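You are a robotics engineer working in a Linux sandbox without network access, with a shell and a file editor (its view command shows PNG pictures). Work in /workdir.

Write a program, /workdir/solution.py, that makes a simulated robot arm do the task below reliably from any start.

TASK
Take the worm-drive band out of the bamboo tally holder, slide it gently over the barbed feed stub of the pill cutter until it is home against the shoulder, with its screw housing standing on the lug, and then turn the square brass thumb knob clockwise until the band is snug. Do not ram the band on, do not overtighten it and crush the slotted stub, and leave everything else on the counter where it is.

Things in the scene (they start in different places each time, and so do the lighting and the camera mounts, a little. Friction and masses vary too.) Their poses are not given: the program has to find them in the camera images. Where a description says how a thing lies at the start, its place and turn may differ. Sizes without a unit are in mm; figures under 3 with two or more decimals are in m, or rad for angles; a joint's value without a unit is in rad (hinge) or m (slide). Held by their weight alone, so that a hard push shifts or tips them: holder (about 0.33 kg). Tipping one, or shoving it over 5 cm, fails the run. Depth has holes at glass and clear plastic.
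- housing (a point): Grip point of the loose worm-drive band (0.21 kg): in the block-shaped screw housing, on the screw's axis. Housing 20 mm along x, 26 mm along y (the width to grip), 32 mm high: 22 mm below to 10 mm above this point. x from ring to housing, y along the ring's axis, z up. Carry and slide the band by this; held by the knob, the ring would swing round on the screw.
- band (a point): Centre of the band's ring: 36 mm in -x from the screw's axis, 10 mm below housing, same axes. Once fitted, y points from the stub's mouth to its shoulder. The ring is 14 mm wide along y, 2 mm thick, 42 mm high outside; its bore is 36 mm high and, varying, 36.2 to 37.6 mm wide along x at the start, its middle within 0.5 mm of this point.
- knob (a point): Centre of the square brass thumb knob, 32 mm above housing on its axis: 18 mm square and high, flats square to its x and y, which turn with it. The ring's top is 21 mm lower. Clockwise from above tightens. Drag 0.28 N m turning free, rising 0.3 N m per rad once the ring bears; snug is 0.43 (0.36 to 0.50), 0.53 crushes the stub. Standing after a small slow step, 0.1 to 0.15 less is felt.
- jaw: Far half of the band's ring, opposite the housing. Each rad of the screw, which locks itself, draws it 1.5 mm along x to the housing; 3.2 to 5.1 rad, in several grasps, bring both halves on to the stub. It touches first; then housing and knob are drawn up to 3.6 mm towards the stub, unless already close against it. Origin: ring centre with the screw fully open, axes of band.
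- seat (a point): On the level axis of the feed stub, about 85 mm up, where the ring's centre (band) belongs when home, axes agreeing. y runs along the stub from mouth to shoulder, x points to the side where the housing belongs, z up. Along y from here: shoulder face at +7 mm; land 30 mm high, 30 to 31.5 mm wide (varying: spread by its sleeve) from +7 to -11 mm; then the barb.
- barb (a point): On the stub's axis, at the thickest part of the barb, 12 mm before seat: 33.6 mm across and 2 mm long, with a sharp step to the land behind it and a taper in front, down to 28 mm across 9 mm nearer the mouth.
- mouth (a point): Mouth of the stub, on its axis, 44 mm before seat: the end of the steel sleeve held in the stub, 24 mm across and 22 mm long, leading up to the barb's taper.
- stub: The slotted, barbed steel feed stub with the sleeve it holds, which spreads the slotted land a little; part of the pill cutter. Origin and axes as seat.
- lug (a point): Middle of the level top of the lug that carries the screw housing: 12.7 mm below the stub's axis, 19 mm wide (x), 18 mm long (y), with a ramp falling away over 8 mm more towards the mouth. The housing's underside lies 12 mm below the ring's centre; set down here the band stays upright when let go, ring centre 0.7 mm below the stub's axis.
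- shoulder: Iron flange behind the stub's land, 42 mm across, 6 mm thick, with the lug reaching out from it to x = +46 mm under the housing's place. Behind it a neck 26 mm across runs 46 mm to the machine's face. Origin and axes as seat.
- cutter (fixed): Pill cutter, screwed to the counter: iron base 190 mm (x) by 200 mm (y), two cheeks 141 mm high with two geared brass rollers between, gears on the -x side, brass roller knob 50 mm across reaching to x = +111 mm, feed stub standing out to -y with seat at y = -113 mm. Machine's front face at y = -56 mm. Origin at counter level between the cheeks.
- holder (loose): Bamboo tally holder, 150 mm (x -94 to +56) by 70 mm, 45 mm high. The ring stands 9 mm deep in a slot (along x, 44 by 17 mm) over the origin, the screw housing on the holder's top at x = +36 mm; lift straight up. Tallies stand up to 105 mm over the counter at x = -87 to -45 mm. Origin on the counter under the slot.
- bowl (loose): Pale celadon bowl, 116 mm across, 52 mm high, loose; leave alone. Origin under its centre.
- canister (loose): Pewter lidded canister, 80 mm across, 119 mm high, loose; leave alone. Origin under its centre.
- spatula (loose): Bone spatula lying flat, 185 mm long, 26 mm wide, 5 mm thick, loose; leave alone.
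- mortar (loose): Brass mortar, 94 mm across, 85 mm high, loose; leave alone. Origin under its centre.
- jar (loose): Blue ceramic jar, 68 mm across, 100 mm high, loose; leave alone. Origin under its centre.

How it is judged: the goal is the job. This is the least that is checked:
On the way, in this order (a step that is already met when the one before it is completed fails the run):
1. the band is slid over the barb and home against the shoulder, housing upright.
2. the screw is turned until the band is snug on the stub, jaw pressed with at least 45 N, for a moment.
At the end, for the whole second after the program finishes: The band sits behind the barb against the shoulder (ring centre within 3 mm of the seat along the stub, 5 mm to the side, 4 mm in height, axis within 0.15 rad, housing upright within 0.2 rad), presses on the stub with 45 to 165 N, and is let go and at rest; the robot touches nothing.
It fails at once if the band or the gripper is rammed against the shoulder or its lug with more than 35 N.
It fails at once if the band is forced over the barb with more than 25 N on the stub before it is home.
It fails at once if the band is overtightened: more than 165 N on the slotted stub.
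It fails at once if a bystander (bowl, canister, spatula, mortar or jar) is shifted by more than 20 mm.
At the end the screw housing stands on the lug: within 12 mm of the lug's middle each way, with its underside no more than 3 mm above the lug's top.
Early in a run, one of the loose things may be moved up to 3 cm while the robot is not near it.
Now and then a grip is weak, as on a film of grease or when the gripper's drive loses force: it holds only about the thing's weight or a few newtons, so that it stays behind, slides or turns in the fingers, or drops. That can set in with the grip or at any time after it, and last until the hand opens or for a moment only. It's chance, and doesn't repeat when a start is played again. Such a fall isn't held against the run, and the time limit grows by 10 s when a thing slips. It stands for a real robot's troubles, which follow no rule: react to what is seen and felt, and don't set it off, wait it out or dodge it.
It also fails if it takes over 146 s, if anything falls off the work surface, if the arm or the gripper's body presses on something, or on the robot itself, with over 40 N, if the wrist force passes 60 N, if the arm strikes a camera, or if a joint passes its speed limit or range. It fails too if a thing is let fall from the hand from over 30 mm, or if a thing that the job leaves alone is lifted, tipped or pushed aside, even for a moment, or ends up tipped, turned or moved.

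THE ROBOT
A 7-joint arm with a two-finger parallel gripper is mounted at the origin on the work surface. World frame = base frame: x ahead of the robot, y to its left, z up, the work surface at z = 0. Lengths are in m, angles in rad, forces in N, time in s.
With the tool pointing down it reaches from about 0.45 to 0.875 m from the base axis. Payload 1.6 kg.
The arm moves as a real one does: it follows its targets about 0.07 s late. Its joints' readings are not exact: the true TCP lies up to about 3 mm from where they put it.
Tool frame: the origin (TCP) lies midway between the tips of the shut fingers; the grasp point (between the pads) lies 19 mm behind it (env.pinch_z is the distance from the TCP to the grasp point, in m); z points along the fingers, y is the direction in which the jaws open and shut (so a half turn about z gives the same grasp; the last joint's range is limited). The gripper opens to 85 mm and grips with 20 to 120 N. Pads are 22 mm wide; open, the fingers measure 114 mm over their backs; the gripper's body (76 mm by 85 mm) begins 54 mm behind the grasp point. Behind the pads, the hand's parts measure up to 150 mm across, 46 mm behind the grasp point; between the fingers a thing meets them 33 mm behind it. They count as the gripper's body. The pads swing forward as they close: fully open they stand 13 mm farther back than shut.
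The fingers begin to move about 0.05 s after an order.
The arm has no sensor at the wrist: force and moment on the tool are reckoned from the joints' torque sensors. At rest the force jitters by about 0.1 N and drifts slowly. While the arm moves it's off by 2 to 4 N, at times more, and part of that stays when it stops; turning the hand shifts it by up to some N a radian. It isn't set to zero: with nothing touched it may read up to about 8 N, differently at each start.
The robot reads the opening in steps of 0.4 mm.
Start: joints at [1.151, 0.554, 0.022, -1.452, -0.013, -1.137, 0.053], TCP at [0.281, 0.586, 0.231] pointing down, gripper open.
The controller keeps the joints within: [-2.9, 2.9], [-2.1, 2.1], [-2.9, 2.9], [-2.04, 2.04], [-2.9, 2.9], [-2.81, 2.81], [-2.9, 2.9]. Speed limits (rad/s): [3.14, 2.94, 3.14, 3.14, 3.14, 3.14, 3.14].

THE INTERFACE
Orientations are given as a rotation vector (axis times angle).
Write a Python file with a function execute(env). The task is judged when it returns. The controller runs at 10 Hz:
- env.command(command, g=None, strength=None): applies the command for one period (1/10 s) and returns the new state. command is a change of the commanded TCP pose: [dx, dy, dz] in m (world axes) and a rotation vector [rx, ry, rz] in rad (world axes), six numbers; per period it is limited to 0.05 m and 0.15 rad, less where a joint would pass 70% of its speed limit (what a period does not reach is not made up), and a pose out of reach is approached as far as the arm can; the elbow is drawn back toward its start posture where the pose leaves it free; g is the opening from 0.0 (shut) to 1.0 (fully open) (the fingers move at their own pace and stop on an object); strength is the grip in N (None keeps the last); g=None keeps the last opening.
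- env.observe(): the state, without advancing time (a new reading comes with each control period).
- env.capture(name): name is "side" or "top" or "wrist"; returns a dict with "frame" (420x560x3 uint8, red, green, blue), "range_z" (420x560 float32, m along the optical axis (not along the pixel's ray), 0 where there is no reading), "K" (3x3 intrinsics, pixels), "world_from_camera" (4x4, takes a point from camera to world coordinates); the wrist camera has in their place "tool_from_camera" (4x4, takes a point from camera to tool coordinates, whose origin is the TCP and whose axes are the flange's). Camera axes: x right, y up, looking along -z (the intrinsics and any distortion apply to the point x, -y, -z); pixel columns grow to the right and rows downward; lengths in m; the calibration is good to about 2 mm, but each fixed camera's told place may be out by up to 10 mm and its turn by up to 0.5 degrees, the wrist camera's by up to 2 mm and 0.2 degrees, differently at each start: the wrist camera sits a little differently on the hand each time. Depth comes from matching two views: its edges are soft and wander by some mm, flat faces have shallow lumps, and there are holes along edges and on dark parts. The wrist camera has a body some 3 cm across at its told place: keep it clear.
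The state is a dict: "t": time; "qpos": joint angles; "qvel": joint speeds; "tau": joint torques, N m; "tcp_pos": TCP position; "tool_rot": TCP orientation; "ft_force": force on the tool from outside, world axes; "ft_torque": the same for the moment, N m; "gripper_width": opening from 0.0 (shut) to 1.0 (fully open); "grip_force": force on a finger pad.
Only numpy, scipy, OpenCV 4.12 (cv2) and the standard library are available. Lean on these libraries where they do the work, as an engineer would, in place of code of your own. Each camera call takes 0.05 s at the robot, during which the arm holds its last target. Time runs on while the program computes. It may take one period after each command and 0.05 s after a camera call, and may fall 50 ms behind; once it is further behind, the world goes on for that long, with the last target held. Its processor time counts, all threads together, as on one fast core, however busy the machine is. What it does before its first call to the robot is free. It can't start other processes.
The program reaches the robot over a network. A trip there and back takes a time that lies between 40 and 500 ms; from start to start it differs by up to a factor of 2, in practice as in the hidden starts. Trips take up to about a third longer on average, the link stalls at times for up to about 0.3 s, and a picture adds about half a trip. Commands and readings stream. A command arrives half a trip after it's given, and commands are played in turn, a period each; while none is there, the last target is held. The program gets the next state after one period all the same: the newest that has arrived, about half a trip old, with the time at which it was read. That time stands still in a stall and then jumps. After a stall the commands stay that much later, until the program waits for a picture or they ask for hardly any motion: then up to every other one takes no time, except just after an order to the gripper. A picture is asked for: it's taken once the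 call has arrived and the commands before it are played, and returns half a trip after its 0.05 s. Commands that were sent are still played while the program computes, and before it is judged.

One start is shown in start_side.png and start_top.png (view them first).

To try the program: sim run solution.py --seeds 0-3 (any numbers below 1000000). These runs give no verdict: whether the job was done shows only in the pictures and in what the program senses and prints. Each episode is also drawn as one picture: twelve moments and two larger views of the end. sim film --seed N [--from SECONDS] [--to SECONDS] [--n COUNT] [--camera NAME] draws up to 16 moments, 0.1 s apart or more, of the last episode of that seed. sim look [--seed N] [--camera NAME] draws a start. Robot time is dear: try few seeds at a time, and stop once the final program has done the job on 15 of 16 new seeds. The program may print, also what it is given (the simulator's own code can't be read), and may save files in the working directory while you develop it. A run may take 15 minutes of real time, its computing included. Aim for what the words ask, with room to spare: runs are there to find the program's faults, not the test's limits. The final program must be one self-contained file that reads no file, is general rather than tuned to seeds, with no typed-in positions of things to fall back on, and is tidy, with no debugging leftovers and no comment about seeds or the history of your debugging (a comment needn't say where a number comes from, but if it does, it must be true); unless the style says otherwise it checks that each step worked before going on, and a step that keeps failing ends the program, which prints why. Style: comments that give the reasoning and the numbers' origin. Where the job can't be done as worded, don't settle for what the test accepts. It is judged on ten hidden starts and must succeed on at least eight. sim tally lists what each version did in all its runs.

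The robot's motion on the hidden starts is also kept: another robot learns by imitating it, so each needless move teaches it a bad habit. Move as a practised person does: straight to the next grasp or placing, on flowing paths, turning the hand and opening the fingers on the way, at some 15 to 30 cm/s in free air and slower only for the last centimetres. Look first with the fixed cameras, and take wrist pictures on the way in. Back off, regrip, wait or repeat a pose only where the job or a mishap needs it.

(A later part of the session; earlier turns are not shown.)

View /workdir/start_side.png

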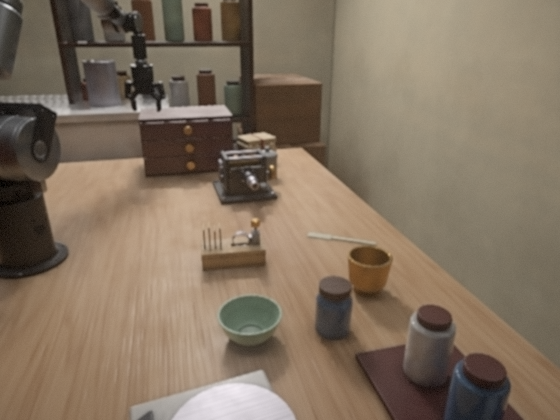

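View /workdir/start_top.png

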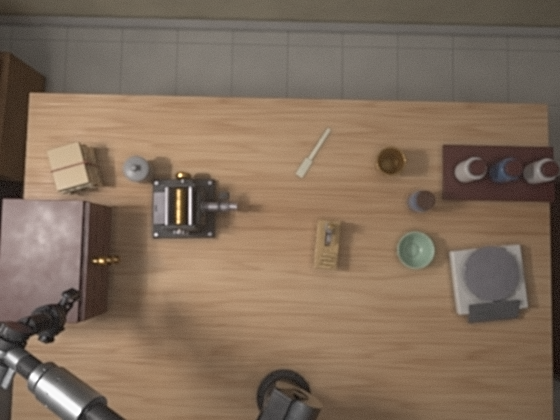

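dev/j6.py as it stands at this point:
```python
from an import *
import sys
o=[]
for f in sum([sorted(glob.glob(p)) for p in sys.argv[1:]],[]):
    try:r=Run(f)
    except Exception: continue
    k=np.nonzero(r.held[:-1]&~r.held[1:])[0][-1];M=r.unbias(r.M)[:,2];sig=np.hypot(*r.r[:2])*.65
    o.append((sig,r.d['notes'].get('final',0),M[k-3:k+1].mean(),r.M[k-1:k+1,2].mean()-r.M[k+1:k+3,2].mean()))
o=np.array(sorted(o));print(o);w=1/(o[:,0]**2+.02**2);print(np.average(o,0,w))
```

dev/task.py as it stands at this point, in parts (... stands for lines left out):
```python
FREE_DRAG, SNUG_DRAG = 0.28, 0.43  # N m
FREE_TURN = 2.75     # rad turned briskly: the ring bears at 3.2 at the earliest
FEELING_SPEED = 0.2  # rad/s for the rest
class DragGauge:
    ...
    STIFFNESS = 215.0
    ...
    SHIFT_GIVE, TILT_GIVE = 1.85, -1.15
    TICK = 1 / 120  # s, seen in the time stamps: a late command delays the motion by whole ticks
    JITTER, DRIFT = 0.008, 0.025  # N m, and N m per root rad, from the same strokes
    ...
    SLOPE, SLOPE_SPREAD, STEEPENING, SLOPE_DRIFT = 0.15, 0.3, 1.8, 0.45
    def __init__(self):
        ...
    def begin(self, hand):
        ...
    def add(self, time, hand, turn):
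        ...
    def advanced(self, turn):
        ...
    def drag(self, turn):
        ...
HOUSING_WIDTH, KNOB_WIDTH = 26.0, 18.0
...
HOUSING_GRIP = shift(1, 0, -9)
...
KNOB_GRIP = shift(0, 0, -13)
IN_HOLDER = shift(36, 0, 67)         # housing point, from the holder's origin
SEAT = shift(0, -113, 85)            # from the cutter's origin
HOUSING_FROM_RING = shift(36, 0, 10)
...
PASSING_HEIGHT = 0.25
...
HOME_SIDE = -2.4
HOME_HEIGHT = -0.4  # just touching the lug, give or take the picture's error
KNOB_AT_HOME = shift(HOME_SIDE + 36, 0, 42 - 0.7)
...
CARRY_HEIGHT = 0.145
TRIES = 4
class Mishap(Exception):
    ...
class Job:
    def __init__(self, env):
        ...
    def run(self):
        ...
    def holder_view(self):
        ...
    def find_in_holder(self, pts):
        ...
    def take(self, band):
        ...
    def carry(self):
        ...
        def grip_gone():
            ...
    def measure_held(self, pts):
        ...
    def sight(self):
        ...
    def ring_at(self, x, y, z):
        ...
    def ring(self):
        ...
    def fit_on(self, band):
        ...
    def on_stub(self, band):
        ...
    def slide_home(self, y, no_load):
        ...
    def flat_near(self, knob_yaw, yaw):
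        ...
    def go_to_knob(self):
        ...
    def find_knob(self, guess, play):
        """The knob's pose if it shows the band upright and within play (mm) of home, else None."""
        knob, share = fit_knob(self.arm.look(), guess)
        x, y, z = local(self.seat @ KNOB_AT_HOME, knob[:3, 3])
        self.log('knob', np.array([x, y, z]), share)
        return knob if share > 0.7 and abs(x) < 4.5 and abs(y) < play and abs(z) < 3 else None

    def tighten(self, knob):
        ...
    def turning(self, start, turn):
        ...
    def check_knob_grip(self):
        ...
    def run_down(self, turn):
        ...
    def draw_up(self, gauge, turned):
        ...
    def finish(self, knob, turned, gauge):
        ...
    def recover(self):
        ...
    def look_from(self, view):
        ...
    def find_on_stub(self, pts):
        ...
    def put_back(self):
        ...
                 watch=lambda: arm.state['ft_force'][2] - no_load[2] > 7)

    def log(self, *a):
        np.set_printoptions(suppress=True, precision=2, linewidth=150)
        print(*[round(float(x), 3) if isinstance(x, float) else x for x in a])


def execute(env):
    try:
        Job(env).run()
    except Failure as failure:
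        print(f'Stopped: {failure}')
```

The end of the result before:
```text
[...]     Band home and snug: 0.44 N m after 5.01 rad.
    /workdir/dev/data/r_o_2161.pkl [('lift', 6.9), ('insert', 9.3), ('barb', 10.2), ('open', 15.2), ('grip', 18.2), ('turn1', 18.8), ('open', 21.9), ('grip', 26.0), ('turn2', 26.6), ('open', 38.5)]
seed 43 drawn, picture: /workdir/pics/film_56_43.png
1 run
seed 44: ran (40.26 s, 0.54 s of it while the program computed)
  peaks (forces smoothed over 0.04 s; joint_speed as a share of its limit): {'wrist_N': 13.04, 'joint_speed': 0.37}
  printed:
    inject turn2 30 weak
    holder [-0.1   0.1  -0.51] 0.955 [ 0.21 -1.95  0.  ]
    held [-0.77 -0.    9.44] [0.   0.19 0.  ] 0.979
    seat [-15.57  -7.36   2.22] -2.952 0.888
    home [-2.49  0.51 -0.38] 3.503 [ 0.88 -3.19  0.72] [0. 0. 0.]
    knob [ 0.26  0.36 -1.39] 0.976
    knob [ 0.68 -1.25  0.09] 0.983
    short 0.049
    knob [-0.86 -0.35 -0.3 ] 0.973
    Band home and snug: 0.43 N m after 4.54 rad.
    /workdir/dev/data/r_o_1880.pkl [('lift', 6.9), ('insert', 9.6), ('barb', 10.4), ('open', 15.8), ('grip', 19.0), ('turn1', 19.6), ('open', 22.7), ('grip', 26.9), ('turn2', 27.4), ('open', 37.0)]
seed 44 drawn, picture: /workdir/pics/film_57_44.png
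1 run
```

```bash
cd /workdir/dev; python3 - <<'E'
import pickle,numpy as np
for f in ['r_o_2161','r_o_1880']:
    d=pickle.load(open('data/%s.pkl'%f,'rb'));print(d['marks'])
    L=d['log']
    a=[m[1] for m in d['marks'] if m[0]==('barb' if '2161' in f else 'turn2')][0]
    for st,s,g in L[a+20:a+60:2]: print(round(st['t'],2),round(st['gripper_width']*85,1),round(st['grip_force'],1),g,np.round(st['ft_force'],1))
E
```

```text
[('lift', 58, 6.8583), ('insert', 77, 9.35), ('barb', 85, 10.15), ('open', 135, 15.15), ('grip', 161, 18.2083), ('turn1', 167, 18.8083), ('open', 198, 21.9083), ('grip', 234, 25.9917), ('turn2', 240, 26.5917), ('open', 359, 38.4917)]
12.25 24.1 78.6 None [ 1.9  1.3 -3. ]
12.45 24.1 78.6 None [ 2.2  1.6 -2.6]
12.65 24.1 78.6 None [ 1.9  0.2 -3. ]
12.85 24.1 78.6 None [ 2.3  0.  -3.9]
13.05 24.1 78.6 None [ 2.3  0.  -3.7]
13.25 24.1 78.6 None [ 1.9  0.7 -3.2]
13.45 24.1 78.6 None [ 2.5  0.7 -2.3]
13.65 24.1 78.6 None [ 2.5  1.  -1.9]
13.85 24.1 78.6 None [ 3.3  1.5 -1.5]
14.05 24.1 78.6 None [ 2.8  1.5 -2.2]
14.25 30.4 0.0 None [ 1.9  2.  -0.4]
14.45 30.7 0.2 0 [ 1.4  1.3 -0.2]
14.65 30.7 0.2 None [2.5 1.2 0.3]
14.85 23.8 81.4 None [ 2.4 -0.1  3.1]
15.05 23.8 81.5 None [ 2.9 -2.8  3.9]
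15.25 23.8 81.2 0.5176470588235295 [ 4.8 -5.5  1.4]
15.45 23.8 81.0 None [ 5.1 -7.5  0.1]
15.65 44.0 0.0 None [ 1.7  1.3 -0.5]
15.85 44.0 0.0 None [ 1.1  1.5 -0.1]
16.05 44.0 0.0 None [ 2.1  0.5 -1.6]
[('lift', 57, 6.9333), ('insert', 76, 9.5583), ('barb', 84, 10.3583), ('open', 138, 15.7583), ('grip', 164, 18.9833), ('turn1', 170, 19.5833), ('open', 201, 22.6833), ('grip', 237, 26.85), ('turn2', 243, 27.45), ('open', 339, 37.05)]
29.55 16.1 81.2 None [-0.2 -7.1  5.3]
29.75 16.1 81.2 None [-0.5 -7.3  4.8]
29.95 16.1 81.2 None [ 0.4 -6.7  5.4]
30.15 16.1 81.2 None [ 0.6 -6.1  5.6]
30.35 16.1 81.2 None [ 0.8 -6.3  4.6]
30.55 16.1 81.2 None [ 0.5 -6.4  5. ]
30.74 16.1 81.2 None [ 1.9 -5.9  5.6]
30.95 16.1 81.2 None [ 2.3 -6.6  5.5]
31.15 16.1 81.2 None [ 2.  -6.5  5.3]
31.35 16.1 81.2 None [ 1.2 -7.6  6.2]
31.55 16.1 81.2 None [ 0.7 -7.4  6.6]
31.75 16.1 81.2 None [ 0.3 -7.   6.4]
31.95 16.1 81.2 None [ 0.3 -6.5  6.2]
32.15 16.1 81.2 None [ 1.  -5.8  6.7]
32.35 16.1 81.2 None [ 0.9 -6.   6.4]
32.55 16.1 81.2 None [ 1.4 -6.1  6.4]
32.74 16.1 81.2 None [ 1.  -5.9  7.1]
32.94 16.1 81.2 None [ 0.2 -6.7  6.9]
33.15 16.1 81.2 None [ 2.2 -7.4  7.4]
33.35 16.1 81.2 None [ 1.7 -6.1  7.4]
```

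```bash
cd /workdir/dev; sed -i '/done\[0\]==2 and k\[0\]==5/d' inject2.py
(cat vision.py motion.py task.py; echo "MODES=[('barb',-17,'drop')]"; cat inject2.py wrap.py) | sed 's/TAG/o/' > run.py; cd ..; sim run dev/run.py --seeds 45
cd dev; (cat vision.py motion.py task.py; echo "MODES=[('turn2',75,'loose')]"; cat inject2.py wrap.py) | sed 's/TAG/p/' > run.py; cd ..; sim run dev/run.py --seeds 44
```

```text
seed 45: ran (39.21 s, 0.57 s of it while the program computed)
  peaks (forces smoothed over 0.04 s; joint_speed as a share of its limit): {'wrist_N': 13.54, 'joint_speed': 0.36}
  printed:
    inject barb -17 drop
    holder [ 0.94 -0.11 -0.77] 0.962 [-0.58 -0.61  0.  ]
    held [-0.94  0.    9.  ] [0.   0.07 0.  ] 0.977
    seat [-12.18   6.6    1.22] -1.498 0.895
    knob [ 0.09  1.71 -2.05] 0.982
    knob [-0.39 -0.23 -1.23] 0.983
    short 0.039
    knob [-1.2   0.34 -1.  ] 0.967
    Band home and snug: 0.42 N m after 4.51 rad.
    /workdir/dev/data/r_o_1515.pkl [('lift', 6.4), ('insert', 8.6), ('barb', 9.4), ('open', 15.2), ('grip', 18.1), ('turn1', 18.7), ('open', 21.8), ('grip', 26.0), ('turn2', 26.6), ('open', 36.0)]
seed 45 drawn, picture: /workdir/pics/film_58_45.png
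1 run
seed 44: ran (44.32 s, 0.45 s of it while the program computed)
  peaks (forces smoothed over 0.04 s; joint_speed as a share of its limit): {'wrist_N': 8.47, 'joint_speed': 0.37}
  printed:
    inject turn2 75 loose
    holder [-0.1   0.1  -0.51] 0.955 [ 0.21 -1.95  0.  ]
    held [-0.81  0.    9.48] [0.   0.24 0.  ] 0.979
    seat [-15.48  -7.38   2.19] -3.202 0.903
    home [-2.48  0.57 -0.36] 3.785 [ 0.98 -4.21  1.04] [0. 0. 0.]
    knob [ 0.09  0.73 -1.41] 0.984
    knob [ 0.72 -1.12  0.1 ] 0.983
    short 0.027
    Recovering: the fingers slipped on the knob
    knob [-0.08  0.04 -0.07] 0.978
    short 0.094
    knob [-0.31 -0.56 -0.92] 0.979
    Band home and snug: 0.42 N m after 4.55 rad.
    /workdir/dev/data/r_p_1880.pkl [('lift', 6.9), ('insert', 9.5), ('barb', 10.3), ('open', 15.7), ('grip', 18.9), ('turn1', 19.5), ('open', 22.6), ('grip', 26.7), ('turn2', 27.2), ('open', 35.2), ('grip', 38.3), ('turn2', 38.9), ('open', 41.1)]
seed 44 drawn, picture: /workdir/pics/film_59_44.png
1 run
```

```bash
cd /workdir/dev; sed -i 's/g=.36;/g=.6;/' inject2.py
(cat vision.py motion.py task.py; echo "MODES=[('barb',-17,'drop')]"; cat inject2.py wrap.py) | sed 's/TAG/q/' > run.py; cd ..; sim run dev/run.py --seeds 45
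```

```text
seed 45: ran (48.44 s, 0.81 s of it while the program computed)
  peaks (forces smoothed over 0.04 s; joint_speed as a share of its limit): {'wrist_N': 13.84, 'joint_speed': 0.36}
  printed:
    inject barb -17 drop
    holder [ 0.82  0.02 -0.69] 0.949 [-0.53 -0.65  0.  ]
    held [-0.71  0.    9.  ] [0.   0.04 0.  ] 0.972
    seat [-12.25   6.55   1.25] -1.655 0.898
    knob [ 2.23 -3.56 -2.11] 0.983
    Recovering: the band is not standing home on the lug
    on stub [34.79 -4.42  7.02] 0.965
    home [-2.29  0.7  -0.18] 3.624 [-0.91 -5.73  0.51] [0. 0. 0.]
    knob [ 0.12  1.67 -2.19] 0.976
    knob [-0.33 -0.78 -1.3 ] 0.978
    short 0.035
    knob [-1.22  0.26 -0.97] 0.97
    Band home and snug: 0.43 N m after 4.59 rad.
    /workdir/dev/data/r_q_1515.pkl [('lift', 6.4), ('insert', 8.6), ('barb', 9.4), ('open', 15.1), ('lift', 22.6), ('barb', 22.6), ('open', 23.8), ('grip', 26.9), ('turn1', 27.5), ('open', 30.6), ('grip', 34.8), ('turn2', 35.4), ('open', 45.3)]
seed 45 drawn, picture: /workdir/pics/film_60_45.png
1 run
```

```bash
cd /workdir/dev; sed -i 's/abs(y) < play and abs(z) < 3 else/abs(y) < play and abs(z) < 4 else/' task.py
cat > head.py <<'E'
"""Fit the worm-drive band on the pill cutter's feed stub and tighten it until snug.

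1. The top camera finds holder and cutter roughly, by matching their reliefs.
2. A wrist picture on the way in finds the band, which is gripped by its housing.
3. One wrist picture shows both the held band and the stub. The ring clears the
   barb by only 1.2 mm, less than the arm's or the cameras' errors, but those are
   the same for both things in that picture and cancel.
4. The ring is eased along until the shoulder is felt, and set down on the lug.
5. The knob is turned in two strokes: a brisk one while the screw is sure to run
   free, then a slow one that stops when the drag has risen to snug.

Each step is checked. A band that slides in the fingers is measured again, or put
back in the holder and gripped afresh; one left short of home, or a knob that slips,
is gripped again. A band that has fallen elsewhere ends the program.

Poses are 4x4 matrices in m; offsets and sizes of the things are in mm, as in the task.
"""
E
cat > build.py <<'E'
import re
s=''.join(open(f).read() for f in ['head.py','vision.py','motion.py','task.py'])
i=s.index('\n    def log(');j=s.index('\n\ndef execute')
s=s[:i]+s[j:]
s=re.sub(r'^ *self\.(log|arm\.env\.mark|arm\.env\.note)\(.*\n','',s,flags=re.M)
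open('../solution.py','w').write(s)
E
python3 build.py; cd ..; python3 -m pyflakes solution.py 2>&1 | head; grep -n "log(\|mark(\|note(\|DEV" solution.py; wc -l solution.py; awk 'length>120' solution.py; sed -n '/^# -* the job/,$p' solution.py
```

```text
547:        self.log_weight -= (surprise ** 2 / variance + np.log(variance)) / 2
948 solution.py
# ------------------------------------------------------------------- the job

HOUSING_WIDTH, KNOB_WIDTH = 26.0, 18.0
# The knob's top is 41 mm above the housing point and the hand's inner links are
# 52 mm behind the TCP, so the TCP goes 9 mm below that point. It goes 1 mm
# outward too, which keeps the leading pad off the shoulder's rim.
HOUSING_GRIP = shift(1, 0, -9)
# The fingertips end 4 mm below the knob, 8 mm above ring and shoulder.
KNOB_GRIP = shift(0, 0, -13)
IN_HOLDER = shift(36, 0, 67)         # housing point, from the holder's origin
SEAT = shift(0, -113, 85)            # from the cutter's origin
HOUSING_FROM_RING = shift(36, 0, 10)
# Passing the barb the ring may be 0.7 mm low (lug) to 1.2 mm high (barb).
PASSING_HEIGHT = 0.25
# At home the ring's near half is put almost against the land (the gap is 2.3 to
# 3.6 mm), so that tightening hardly draws the knob away under the fingers.
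HOME_SIDE = -2.4
HOME_HEIGHT = -0.4  # just touching the lug, give or take the picture's error
KNOB_AT_HOME = shift(HOME_SIDE + 36, 0, 42 - 0.7)
# Hand height for carrying: the ring, 22 mm lower, clears the tallest loose thing (119 mm).
CARRY_HEIGHT = 0.145
TRIES = 4


class Mishap(Exception):
    """A step went wrong in a way that another try may put right."""


class Job:
    def __init__(self, env):
        self.arm = Arm(env)
        shot = env.capture('top')
        pts = levelled(cloud(shot, shot['world_from_camera']))
        cutter, cutter_misfit = find_on_counter(pts, CUTTER_RELIEF)
        holder, holder_misfit = find_on_counter(pts, HOLDER_RELIEF)
        # True matches leave about 23 and 13 mm.
        if cutter_misfit > 0.035 or holder_misfit > 0.022:
            raise Failure('the top camera does not show both the cutter and the holder')
        self.holder = band_end_forward(holder, shot)
        self.seat = cutter @ SEAT
        self.held = np.linalg.inv(HOUSING_GRIP)  # housing point in the hand's axes
        self.grip_force = GRIP                   # pad force when that was last measured
        self.lifted = False                      # whether the band hangs in the fingers
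        self.knob_turn = 0.0                     # knob's heading in the band's axes

    def run(self):
        arm = self.arm
        view = self.holder_view()
        # The start's height is kept until over the cutter.
        arm.move([(round_base(arm.target, view, arm.target[2]), TRAVEL, 0.25), (view, TRAVEL, 0)], opening=CLEAR + 6)
        band = self.find_in_holder(arm.look())
        if band is None:
            raise Failure('the wrist camera does not find the band in the holder')
        for _ in range(TRIES):
            try:
                knob = self.fit_on(band)
                break
            except Mishap as mishap:
                print(f'Recovering: {mishap}')
                band = self.recover()
        else:
            raise Failure(f'the band is not home after {TRIES} tries')
        self.tighten(knob)

    # ---- taking the band

    def holder_view(self):
        """Just over the knob, with the whole band in sight beyond the fingertips."""
        return in_reach(self.arm.at(self.holder @ shift(25, 0, 140)))

    def find_in_holder(self, pts):
        # The holder may have been moved by 3 cm since the top picture, itself 2 cm out.
        yaws = yaw_of(self.holder) + np.radians(np.arange(-18, 19, 3))
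        guess, _ = match_relief(pts, HOLDER_RELIEF, self.holder[:2, 3], 0.055, yaws, 0.004)
        self.holder = fit_holder(pts, guess)
        guess = self.holder @ IN_HOLDER
        band, self.knob_turn, share = fit_band(
            pts[within(local(guess, pts), (-62, -22, -18), (20, 22, 48))], guess, [0, 1, 2])
        return band if share > 0.7 else None

    def take(self, band):
        """Come down round the housing and grip it."""
        arm = self.arm
        grip = band @ HOUSING_GRIP
        # The fingertips line up while still above the knob's top.
        arm.move([(arm.at(grip @ shift(z=56)), 0.2, 0.012), (arm.at(grip), 0.12, 0)], CLEAR + 6)
        self.held = np.linalg.inv(HOUSING_GRIP)
        if not arm.grip(HOUSING_WIDTH):
            raise Mishap('no firm grip on the housing')
        self.grip_force = arm.state['grip_force']

    def carry(self):
        """Lift straight out of the slot and go to where the wrist camera sees the stub."""
        arm = self.arm
        self.lifted = True
        clear, top = arm.target.copy(), arm.target.copy()
        clear[2] += 0.012  # the ring stands 9 mm deep
        top[2] = CARRY_HEIGHT
        # Short of the mouth, above it and to the ring's side, the hand hides none of the stub.
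        view = in_reach(arm.at(self.seat @ shift(5, -95, 48)))
        legs = [(clear, 0.1, 0), (top, TRAVEL, 0.05),
                (round_base(top, view, CARRY_HEIGHT + 0.005), TRAVEL, 0.15), (view, TRAVEL, 0)]
        weak = set()

        def grip_gone():
            # A moment's weakness only shifts the band, which the next picture measures.
            if not arm.holds(HOUSING_WIDTH):
                weak.add(arm.state['t'])
            return len(weak) >= 3

        if not arm.move(legs, watch=grip_gone):
            raise Mishap('the grip gave way while carrying')

    def measure_held(self, pts):
        """Update where the band sits in the fingers."""
        held, turn, share = fit_held_band(pts, self.arm.hand(), self.held)
        if share < 0.7:
            raise Mishap('the band is not seen in the fingers')
        self.held, self.knob_turn = held, turn
        self.grip_force = self.arm.state['grip_force']
        x, _, z, _, pitch, _ = Arm.vector(held, 0)
        # Beyond this too little of the pads is on the housing, or they would meet the shoulder.
        if z < -2 * MM or not -7 * MM < x < 2.5 * MM or abs(pitch) > 0.35:
            raise Mishap('the band has slid too far in the fingers')

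    def sight(self):
        """Measure band and stub in one picture, so that the camera's errors cancel."""
        pts = self.arm.look()
        self.measure_held(pts)
        beyond_band = band_distance(local(self.arm.hand() @ self.held, pts), self.knob_turn) > 4
        seat, share = fit_stub(pts[beyond_band], self.seat)
        if share < 0.6:
            raise Failure('the wrist camera does not find the stub')
        self.seat = seat

    # ---- sliding it on

    def ring_at(self, x, y, z):
        """Hand pose that puts the ring's centre there (mm, the seat's axes)."""
        return self.arm.at(self.seat @ shift(x, y, z) @ HOUSING_FROM_RING @ np.linalg.inv(self.held))

    def ring(self):
        """Where the ring's centre was at the last reading (mm, the seat's axes)."""
        return local(self.seat, (self.arm.hand() @ self.held @ np.linalg.inv(HOUSING_FROM_RING))[:3, 3])

    def fit_on(self, band):
        """Take the band from where it stands and leave it home; returns the knob's pose."""
        arm = self.arm
        self.take(band)
        if self.on_stub(band):
            y = self.ring()[1]
            no_load = arm.state['ft_force']
        else:
            self.carry()
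            self.sight()
            y = -55  # the ring's front edge is 4 mm short of the mouth
            no_load = arm.state['ft_force']
            arm.move([(self.ring_at(0, y - 12, PASSING_HEIGHT), 0.16, 0.012),
                      (self.ring_at(0, y, PASSING_HEIGHT), 0.05, 0)])
        for _ in range(TRIES):
            if self.slide_home(y, no_load):
                break
            print('Recovering: the band has shifted in the fingers or snags')
            y = self.ring()[1] - 6
            arm.move([(self.ring_at(0, y, PASSING_HEIGHT), 0.04, 0)])
            pts = arm.look()
            self.measure_held(pts[stub_distance(local(self.seat, pts)) > 1.5])
            arm.move([(self.ring_at(0, y, PASSING_HEIGHT), 0.02, 0)])
        else:
            raise Mishap('the band will not slide home')
        arm.release()
        self.lifted = False
        return self.go_to_knob()

    def on_stub(self, band):
        """Whether the band stands upright with its housing on the lug or its ramp."""
        x, y, z = local(self.seat, band[:3, 3])
        return abs(x - 36) < 8 and -34 < y < 5 and abs(z - 9) < 6 and band[2, 2] > 0.95

    def slide_home(self, y, no_load):
        """Ease the ring along from y until the shoulder is felt; False if something is amiss on the way."""
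        arm = self.arm
        give = np.zeros(3)
        for _ in range(120):
            force = (arm.state['ft_force'] - no_load) @ self.seat[:3, :3]
            reached = self.ring()[1]
            if arm.opening() < HOUSING_WIDTH - SQUASH - 2:
                raise Mishap('the band slipped out of the fingers at the stub')
            if reached > -2.5 and y > 0.5 and force[1] < -3 - 0.2 * max(force[2], 0):  # beyond the lug's rubbing
                self.seat = self.seat @ shift(y=reached)  # touch tells this better than the picture
                return True
            if y >= 4 and reached > 3:
                return True  # no shoulder felt: the next picture tells whether the band stayed behind
            # The pad force holds within 1.5 N unless the grip has faltered, and
            # a shift matters until the lug carries the housing.
            faltered = abs(arm.state['grip_force'] - self.grip_force) > 3 and reached < -18
            if faltered or -force[1] > 8 or np.linalg.norm(force) > 15:
                return False
            # Forces under 3 N may be the sensor's own error, or the band's weight.
            give += 0.03 * (force - np.clip(force, -3, 3))
            # Readings come up to 0.7 s late, so the pace drops as the target gets ahead of
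            # them: against a hard stop the arm, some 3 N/mm stiff, then stays under 25 N.
            # That gives about 13 mm/s, falling to 5 mm/s at the shoulder.
            pace = min(0.5 * (8 - (y - reached)), max(0.3 * (1 - y), 0.5), 1.6)
            y = min(y + max(pace, 0), 4)
            settle = np.clip((y + 3) / 3, 0, 1)  # the ring is past the barb from y = -4
            arm.step(self.ring_at(give[0] + settle * HOME_SIDE, y,
                                  give[2] + PASSING_HEIGHT + settle * (HOME_HEIGHT - PASSING_HEIGHT)))
        return False

    # ---- tightening

    def flat_near(self, knob_yaw, yaw):
        """The hand yaw nearest to yaw that puts the pads on the knob's flats."""
        return yaw + wrap(knob_yaw - yaw, np.pi / 2)

    def go_to_knob(self):
        """Rise from the housing to the knob, winding the wrist back; check the band is home."""
        arm = self.arm
        guess = self.seat @ KNOB_AT_HOME
        over = arm.at(guess @ KNOB_GRIP)
        wound = over.copy()
        # The last joint counts clockwise. Starting it near -1.2 rad leaves room
        # for a half turn within its 2.9 rad either way.
        wound[3] = self.flat_near(yaw_of(self.seat) + self.knob_turn, over[3] + arm.state['qpos'][6] + 1.2)
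        arm.move([(over, 0.15, 0.008), (wound, TRAVEL, 0)])
        knob = self.find_knob(guess, 3)
        if knob is None:
            raise Mishap('the band is not standing home on the lug')
        return knob

    def find_knob(self, guess, play):
        """The knob's pose if it shows the band upright and within play (mm) of home, else None."""
        knob, share = fit_knob(self.arm.look(), guess)
        x, y, z = local(self.seat @ KNOB_AT_HOME, knob[:3, 3])
        return knob if share > 0.7 and abs(x) < 4.5 and abs(y) < play and abs(z) < 4 else None

    def tighten(self, knob):
        """Turn the knob in strokes, winding back between them, until the band is snug."""
        arm = self.arm
        gauge = DragGauge()
        wound, turned = arm.target[3], 0.0
        for _ in range(2 + TRIES):
            start = arm.at(knob @ KNOB_GRIP)
            start[3] = self.flat_near(yaw_of(knob), arm.target[3])
            arm.move([(start, 0.1, 0)])
            snug = False
            try:
                if not arm.grip(KNOB_WIDTH):
                    raise Mishap('no firm grip on the knob')
                if turned < FREE_TURN - 0.4:
                    self.run_down(FREE_TURN - turned)
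                else:
                    snug = self.draw_up(gauge, turned)
            except Mishap as mishap:
                print(f'Recovering: {mishap}')
            turned += start[3] - arm.target[3]
            arm.release()
            if snug:
                return self.finish(knob, turned, gauge)
            knob_yaw = arm.target[3]
            start[3] = self.flat_near(knob_yaw, wound)
            arm.move([(start, TRAVEL, 0)])
            # Still loose, the band may spring back as far as the barb; the next stroke pushes it home.
            knob = self.find_knob(knob, 6)
            if knob is None:
                raise Failure('the band came off its place while being tightened')
            # If the fingers slipped round the knob, it has turned less than the hand.
            turned -= (yaw_of(knob) - knob_yaw + 0.3) % (np.pi / 2) - 0.3
        raise Failure('the band does not come snug')

    def turning(self, start, turn):
        """Hand pose after a clockwise turn of the knob.

        The drag swings the ring against the shoulder, which pushes the knob back with
        about 5 N. Aiming 1.8 mm beyond the knob's place meets that and keeps the band square.
        """
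        lean = (1.8 - local(self.seat, start[:3])[1]) * MM * min(1, turn / 0.06)
        return start + np.r_[self.seat[:3, 1] * lean, -turn, 0, 0]

    def check_knob_grip(self):
        if not self.arm.holds(KNOB_WIDTH):
            raise Mishap('the fingers slipped on the knob')

    def run_down(self, turn):
        """A brisk stroke over turn that is sure to be free."""
        start = self.arm.target
        self.arm.move([(self.turning(start, 0.06), 0.2, 0.005), (self.turning(start, turn), 0.2, 0)],
                      watch=self.check_knob_grip)

    def draw_up(self, gauge, turned):
        """A slow, steady stroke; True if it ends snug, False if the wrist runs out of travel."""
        arm = self.arm
        start, turn = arm.target, 0.0
        gauge.begin(arm.hand())
        for _ in range(300):
            self.check_knob_grip()
            reached = start[3] - arm.at(arm.hand())[3]
            if reached > 0.09:  # by then the pads have wound up and the arm has settled
                gauge.add(arm.state['t'], arm.hand(), turned + reached)
            # Readings come late, so the test is on the drag foreseen where the hand has
            # been sent, and the hand is never sent far beyond what has been felt.
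            snug = gauge.drag(turned + turn) > SNUG_DRAG - 0.015
            if snug or arm.state['qpos'][6] > 2.5:
                if turn - reached < 0.008:
                    return snug
            elif turn - reached < 0.16:
                turn += FEELING_SPEED * PERIOD
            arm.step(self.turning(start, turn))
        raise Failure('the hand does not turn')

    def finish(self, knob, turned, gauge):
        """Lift the hand clear and see that the band has stayed home."""
        away = self.arm.at(knob @ shift(z=30))
        away[3] = self.arm.target[3]
        self.arm.move([(away, 0.2, 0)])
        if self.find_knob(knob, 2.5) is None:
            raise Failure('the band is tightened, but not seen home against the shoulder')
        print(f'Band home and snug: {gauge.drag(turned):.2f} N m after {turned:.2f} rad.')

    # ---- after a mishap

    def recover(self):
        """Get the band out of the fingers, standing somewhere, and return where it is."""
        arm = self.arm
        arm.hold(5)  # let the readings catch up
        x, y, z = self.ring()
        at_stub = np.hypot(x, z) < 45 and -60 < y < 10
        carried_by_lug = at_stub and y > -12
        if self.lifted and not carried_by_lug and arm.opening() > KNOB_WIDTH - SQUASH - 2:
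            if at_stub:
                arm.move([(self.ring_at(0, -68, PASSING_HEIGHT), 0.04, 0)])
            self.put_back()
            at_stub = False
        arm.release()
        self.lifted = False
        if at_stub:
            band = self.find_on_stub(self.look_from(arm.at(self.seat @ shift(25, -20, 65))))
        else:
            band = self.find_in_holder(self.look_from(self.holder_view()))
        if band is None:
            raise Failure('the band has fallen: it stands neither in the holder nor on the lug')
        return band

    def look_from(self, view):
        """Rise clear of whatever is between the fingers, go to a view and take its picture."""
        up = self.arm.target.copy()
        up[2] = max(up[2], min(view[2], CARRY_HEIGHT))
        self.arm.move([(up, 0.15, 0.02), (view, TRAVEL, 0)])
        return self.arm.look()

    def find_on_stub(self, pts):
        pts = pts[stub_distance(local(self.seat, pts)) > 1.5]
        pts = pts[within(local(self.seat, pts), (-25, -50, -12), (55, 16, 56))]
        fits = [fit_band(pts, self.seat @ shift(35, y, 9), range(6)) for y in (-4, -18)]
        band, self.knob_turn, share = max(fits, key=lambda found: found[2])
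        return band if share > 0.7 and self.on_stub(band) else None

    def put_back(self):
        """Stand a badly held band in the holder again, where it can be gripped afresh."""
        arm = self.arm
        up, over = arm.target.copy(), arm.at(self.holder @ shift(36, 0, 0))
        up[2] = over[2] = CARRY_HEIGHT
        arm.move([(up, TRAVEL, 0.03), (over, TRAVEL, 0)])
        held, _, share = fit_held_band(arm.look(), arm.hand(), self.held)
        if share < 0.6:
            return
        stand = self.holder @ IN_HOLDER
        # Tilting further would bring the camera down among the other things.
        tilt = Arm.vector(stand @ np.linalg.inv(held), arm.target[3])
        hand = frame((0, 0, 0), tilt[3], *np.clip(tilt[4:], -0.5, 0.5))
        hand[:3, 3] = stand[:3, 3] - hand[:3, :3] @ held[:3, 3]
        no_load = arm.state['ft_force']
        arm.move([(arm.at(shift(z=25) @ hand), 0.12, 0.005), (arm.at(shift(z=0.5) @ hand), 0.015, 0)],
                 watch=lambda: arm.state['ft_force'][2] - no_load[2] > 7)


def execute(env):
    try:
        Job(env).run()
    except Failure as failure:
        print(f'Stopped: {failure}')
```

```bash
cd /workdir/dev; python3 - <<'E'
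def rep(s,a,b):
    assert s.count(a)==1,(a,s.count(a)); return s.replace(a,b)
t=open('task.py').read()
t=rep(t,"""        if share < 0.6:
            return
""","""        if self.hand_empty():
            return
        if share < 0.6:
            raise Failure('the band hangs in the fingers in a way that cannot be made out')
""")
t=rep(t,"and arm.opening() > KNOB_WIDTH - SQUASH - 2:","and not self.hand_empty():")
t=rep(t,"    def look_from(",'''    def hand_empty(self):
        """Whether the fingers have shut further than any part of the band, the ring (14 mm) included, allows."""
        return self.arm.opening() < 14 - SQUASH - 2

    def look_from(''')
open('task.py','w').write(t)
E
python3 build.py; python3 j6.py 'data/r_[opq]_*' 2>&1 | tail -12; cd ..; sim run solution.py --seeds 100-103
```

```text
[[0.086 0.43  0.375 0.409]
 [0.087 0.419 0.49  0.401]
 [0.103 0.438 0.324 0.393]
 [0.116 0.434 0.2   0.342]
 [0.117 0.417 0.47  0.415]
 [0.149 0.428 0.317 0.389]]
[0.103 0.428 0.378 0.394]
seed 100: ran (41.56 s, 0.37 s of it while the program computed)
  peaks (forces smoothed over 0.04 s; joint_speed as a share of its limit): {'wrist_N': 14.63, 'joint_speed': 0.37}
  printed:
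    Band home and snug: 0.46 N m after 4.82 rad.
seed 101: ran (38.93 s, 0.38 s of it while the program computed)
  peaks (forces smoothed over 0.04 s; joint_speed as a share of its limit): {'wrist_N': 12.99, 'joint_speed': 0.36}
  printed:
    Band home and snug: 0.42 N m after 4.16 rad.
seed 102: ran (37.78 s, 0.36 s of it while the program computed)
  peaks (forces smoothed over 0.04 s; joint_speed as a share of its limit): {'wrist_N': 13.88, 'joint_speed': 0.36}
  printed:
    Band home and snug: 0.43 N m after 4.19 rad.
seed 103: ran (45.78 s, 0.47 s of it while the program computed)
  peaks (forces smoothed over 0.04 s; joint_speed as a share of its limit): {'wrist_N': 14.46, 'joint_speed': 0.37}
  printed:
    Recovering: the band has shifted in the fingers or snags
    Band home and snug: 0.44 N m after 5.18 rad.
seed 100 drawn, picture: /workdir/pics/film_64_100.png
seed 101 drawn, picture: /workdir/pics/film_64_101.png
seed 102 drawn, picture: /workdir/pics/film_64_102.png
seed 103 drawn, picture: /workdir/pics/film_64_103.png
4 run
```

```bash
cd /workdir/dev; cat j6.py; cd ..; sim tally | tail -3
```

View /workdir/pics/film_64_103.png

```text
from an import *
import sys
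o=[]
for f in sum([sorted(glob.glob(p)) for p in sys.argv[1:]],[]):
    try:r=Run(f)
    except Exception: continue
    k=np.nonzero(r.held[:-1]&~r.held[1:])[0][-1];M=r.unbias(r.M)[:,2];sig=np.hypot(*r.r[:2])*.65
    o.append((sig,r.d['notes'].get('final',0),M[k-3:k+1].mean(),r.M[k-1:k+1,2].mean()-r.M[k+1:k+3,2].mean()))
o=np.array(sorted(o));print(o);w=1/(o[:,0]**2+.02**2);print(np.average(o,0,w))
version 18, dev/run.py: 1 runs, on seeds 44; peak wrist force 8 N, highest fall 0 mm, largest shift of a thing to be left alone 2 mm
version 19, dev/run.py: 1 runs, on seeds 45; peak wrist force 14 N, highest fall 1 mm, largest shift of a thing to be left alone 0 mm
version 20, solution.py as it stands: 4 runs, on seeds 100-103; peak wrist force 15 N, highest fall 0 mm, largest shift of a thing to be left alone 0 mm
```

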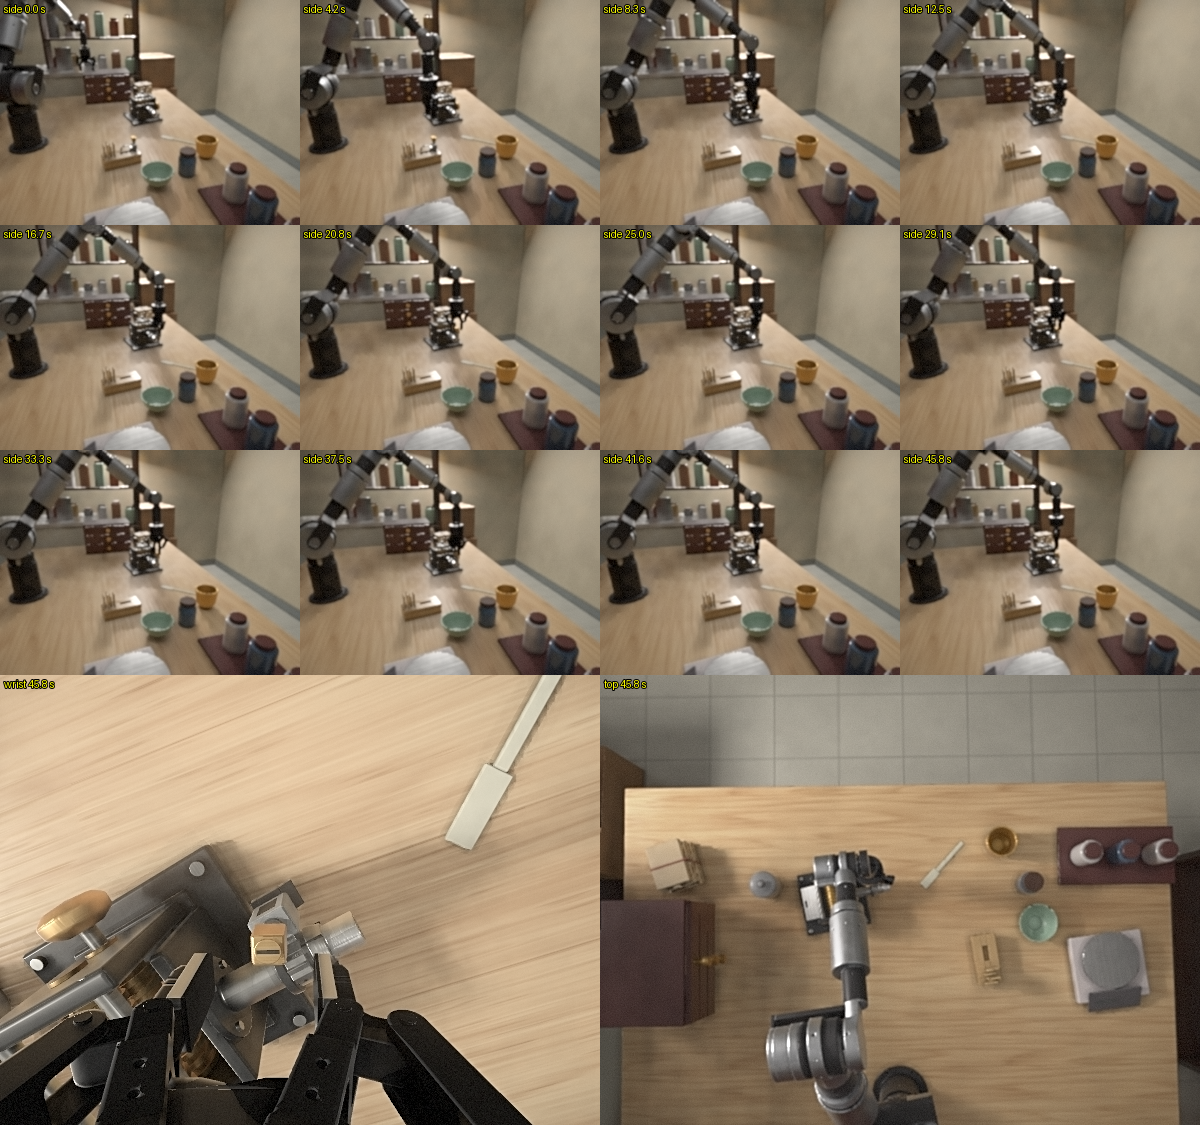

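```bash
cd /workdir; sim run solution.py --seeds 104-109; sim tally | tail -1
```

```text
seed 104: ran (36.4 s, 0.38 s of it while the program computed)
  peaks (forces smoothed over 0.04 s; joint_speed as a share of its limit): {'wrist_N': 13.75, 'joint_speed': 0.36}
  printed:
    Band home and snug: 0.46 N m after 4.35 rad.
seed 105: ran (43.76 s, 0.44 s of it while the program computed)
  peaks (forces smoothed over 0.04 s; joint_speed as a share of its limit): {'wrist_N': 11.92, 'joint_speed': 0.37}
  printed:
    Recovering: the band has shifted in the fingers or snags
    Band home and snug: 0.43 N m after 4.80 rad.
seed 106: ran (56.68 s, 0.55 s of it while the program computed)
  peaks (forces smoothed over 0.04 s; joint_speed as a share of its limit): {'wrist_N': 14.49, 'joint_speed': 0.37}
  printed:
    Recovering: the grip gave way while carrying
    Band home and snug: 0.45 N m after 5.32 rad.
seed 107: ran (35.93 s, 0.37 s of it while the program computed)
  peaks (forces smoothed over 0.04 s; joint_speed as a share of its limit): {'wrist_N': 15.07, 'joint_speed': 0.36}
  printed:
    Band home and snug: 0.43 N m after 4.00 rad.
seed 108: ran (38.99 s, 0.35 s of it while the program computed)
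  peaks (forces smoothed over 0.04 s; joint_speed as a share of its limit): {'wrist_N': 13.11, 'joint_speed': 0.37}
  printed:
    Band home and snug: 0.42 N m after 4.49 rad.
seed 109: ran (39.06 s, 0.41 s of it while the program computed)
  peaks (forces smoothed over 0.04 s; joint_speed as a share of its limit): {'wrist_N': 14.83, 'joint_speed': 0.37}
  printed:
    Band home and snug: 0.43 N m after 4.25 rad.
seed 104 drawn, picture: /workdir/pics/film_70_104.png
seed 105 drawn, picture: /workdir/pics/film_70_105.png
seed 106 drawn, picture: /workdir/pics/film_70_106.png
seed 107 drawn, picture: /workdir/pics/film_70_107.png
seed 108 drawn, picture: /workdir/pics/film_70_108.png
seed 109 drawn, picture: /workdir/pics/film_70_109.png
6 run
version 20, solution.py as it stands: 10 runs, on seeds 100-109; peak wrist force 15 N, highest fall 0 mm, largest shift of a thing to be left alone 1 mm
```

```bash
cd /workdir; sim run solution.py --seeds 110-115; sim tally | tail -1
```

```text
seed 110: ran (40.03 s, 0.4 s of it while the program computed)
  peaks (forces smoothed over 0.04 s; joint_speed as a share of its limit): {'wrist_N': 12.79, 'joint_speed': 0.37}
  printed:
    Band home and snug: 0.43 N m after 4.06 rad.
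seed 111: ran (38.59 s, 0.38 s of it while the program computed)
  peaks (forces smoothed over 0.04 s; joint_speed as a share of its limit): {'wrist_N': 13.39, 'joint_speed': 0.36}
  printed:
    Band home and snug: 0.43 N m after 4.38 rad.
seed 112: ran (38.17 s, 0.36 s of it while the program computed)
  peaks (forces smoothed over 0.04 s; joint_speed as a share of its limit): {'wrist_N': 13.12, 'joint_speed': 0.37}
  printed:
    Band home and snug: 0.42 N m after 4.01 rad.
seed 113: ran (35.49 s, 0.36 s of it while the program computed)
  peaks (forces smoothed over 0.04 s; joint_speed as a share of its limit): {'wrist_N': 12.49, 'joint_speed': 0.36}
  printed:
    Band home and snug: 0.45 N m after 4.22 rad.
seed 114: ran (36.72 s, 0.35 s of it while the program computed)
  peaks (forces smoothed over 0.04 s; joint_speed as a share of its limit): {'wrist_N': 12.75, 'joint_speed': 0.37}
  printed:
    Band home and snug: 0.43 N m after 4.17 rad.
seed 115: ran (40.57 s, 0.39 s of it while the program computed)
  peaks (forces smoothed over 0.04 s; joint_speed as a share of its limit): {'wrist_N': 9.94, 'joint_speed': 0.37}
  printed:
    Band home and snug: 0.43 N m after 3.85 rad.
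seed 110 drawn, picture: /workdir/pics/film_76_110.png
seed 111 drawn, picture: /workdir/pics/film_76_111.png
seed 112 drawn, picture: /workdir/pics/film_76_112.png
seed 113 drawn, picture: /workdir/pics/film_76_113.png
seed 114 drawn, picture: /workdir/pics/film_76_114.png
seed 115 drawn, picture: /workdir/pics/film_76_115.png
6 run
version 20, solution.py as it stands: 16 runs, on seeds 100-115; peak wrist force 15 N, highest fall 0 mm, largest shift of a thing to be left alone 1 mm
```

```bash
cd /workdir; python3 - <<'E'
import cv2,glob,numpy as np
T=[]
for s in range(100,116):
    f=sorted(glob.glob('pics/film_*_%d.png'%s))[-1];im=cv2.imread(f)[675:,:600]
    c=cv2.resize(im[170:370,170:430],None,fx=1.5,fy=1.5,interpolation=cv2.INTER_CUBIC)
    cv2.putText(c,str(s),(5,20),0,.7,(0,0,255),2);T.append(c)
cv2.imwrite('dev/ends.png',np.vstack([np.hstack(T[i:i+4]) for i in range(0,16,4)]))
E
grep -n -i "seed\|debug\|open(" solution.py
```

View /workdir/dev/ends.png

View /workdir/pics/film_70_106.png

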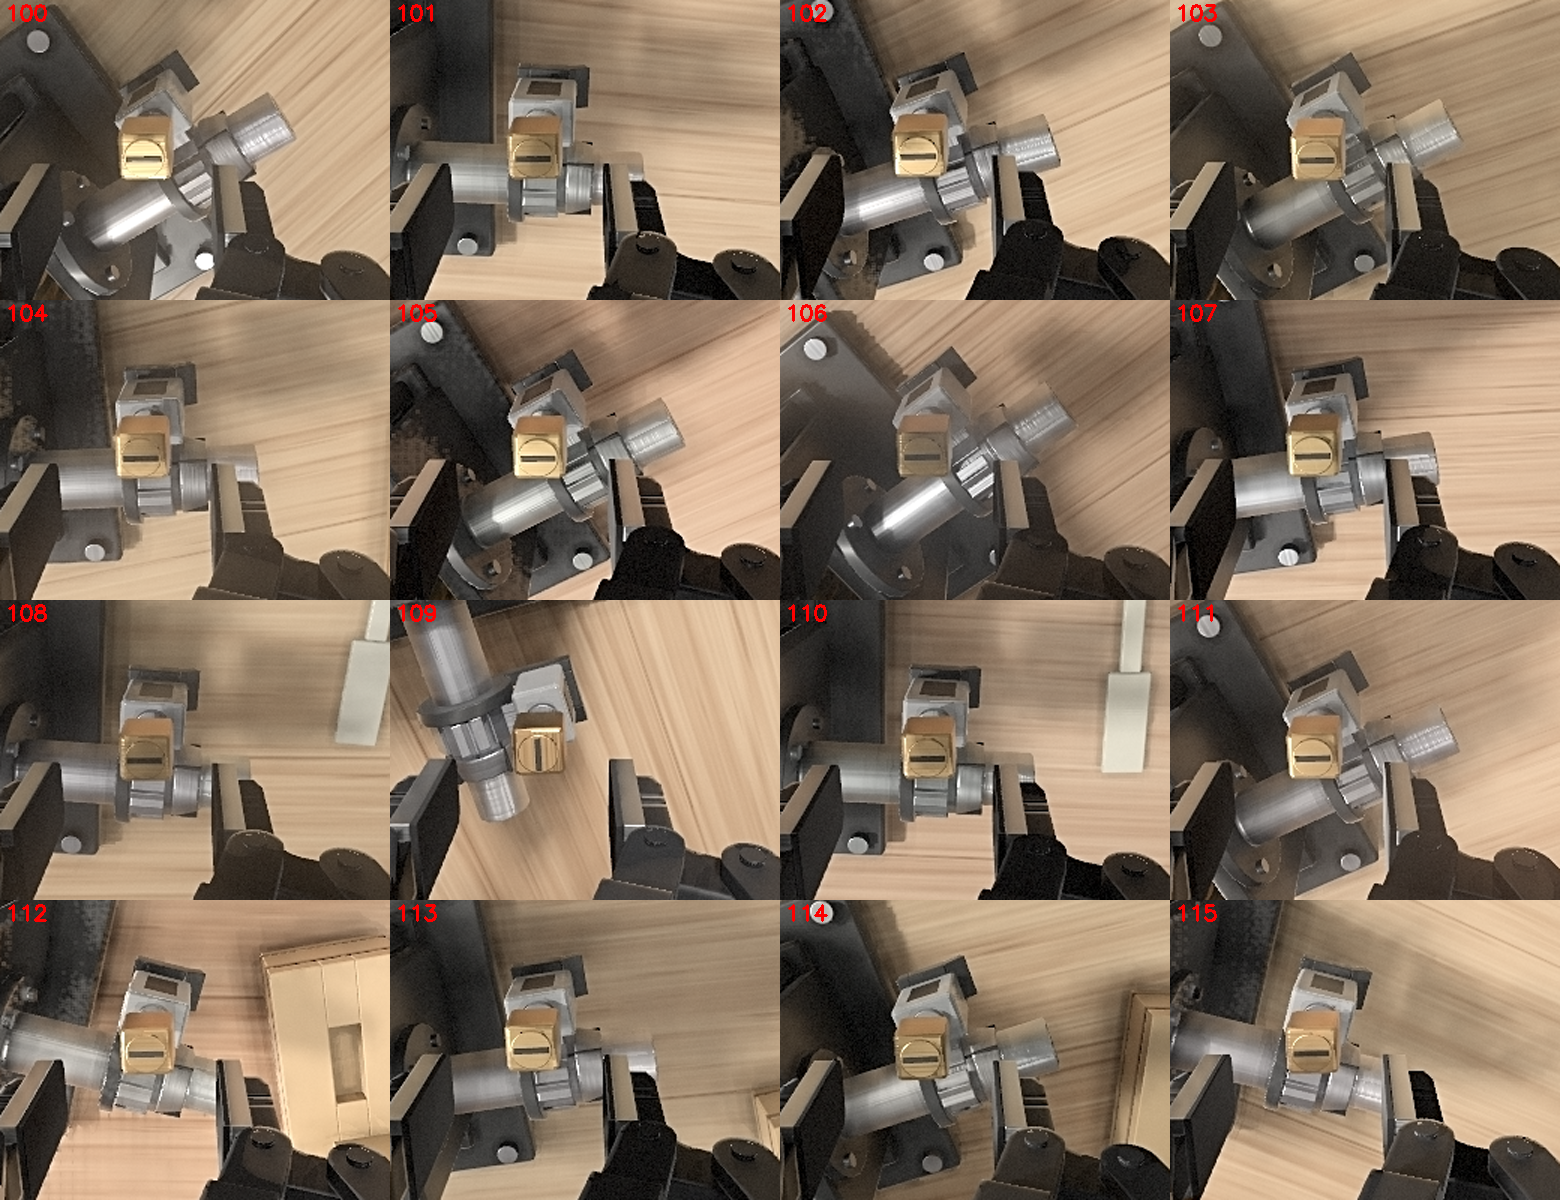

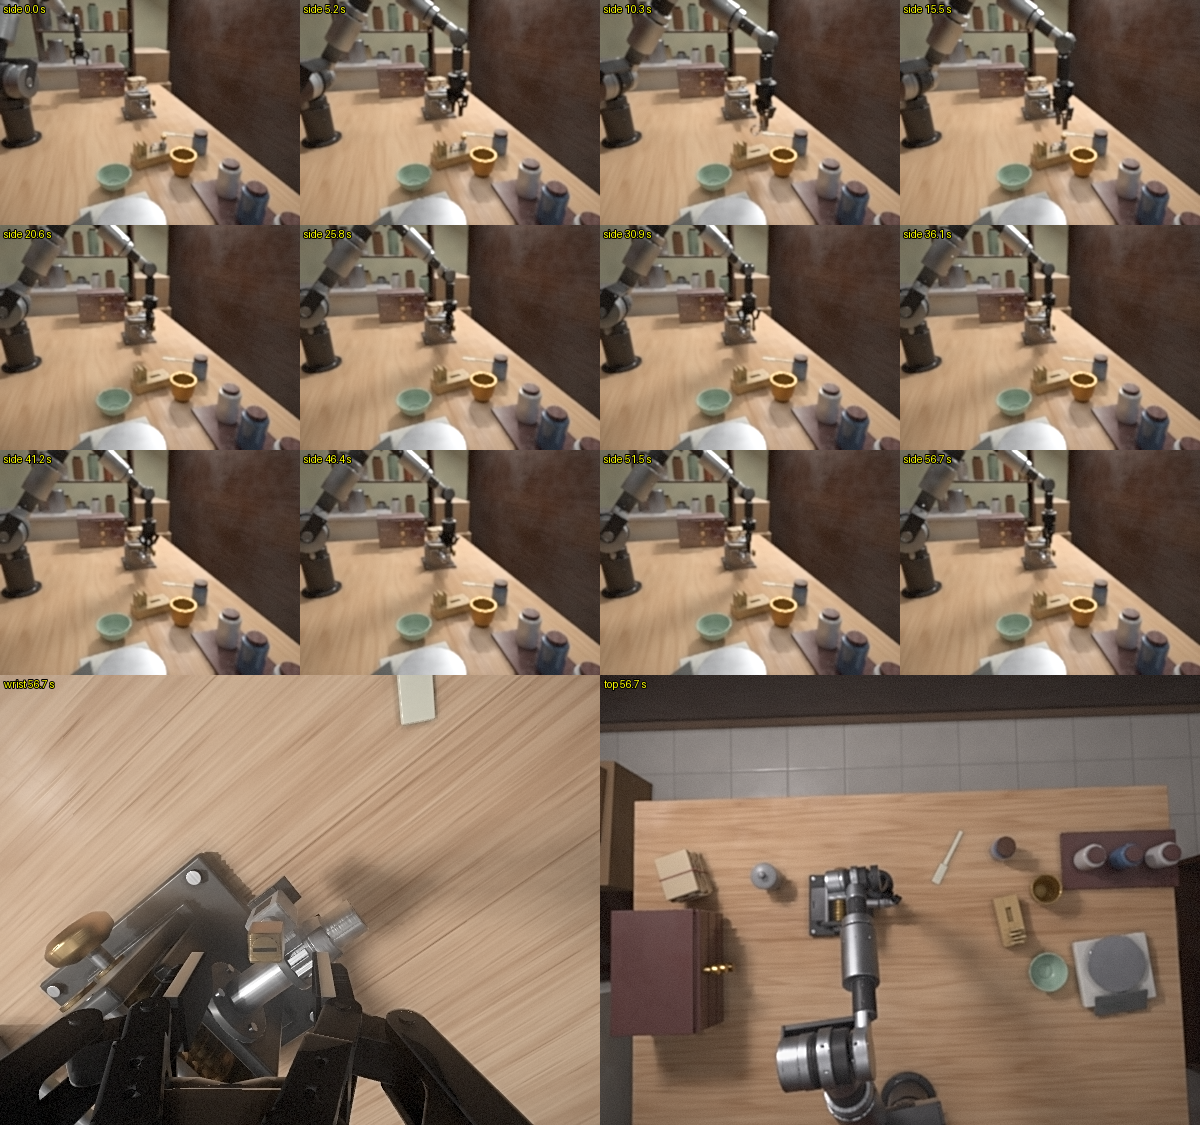

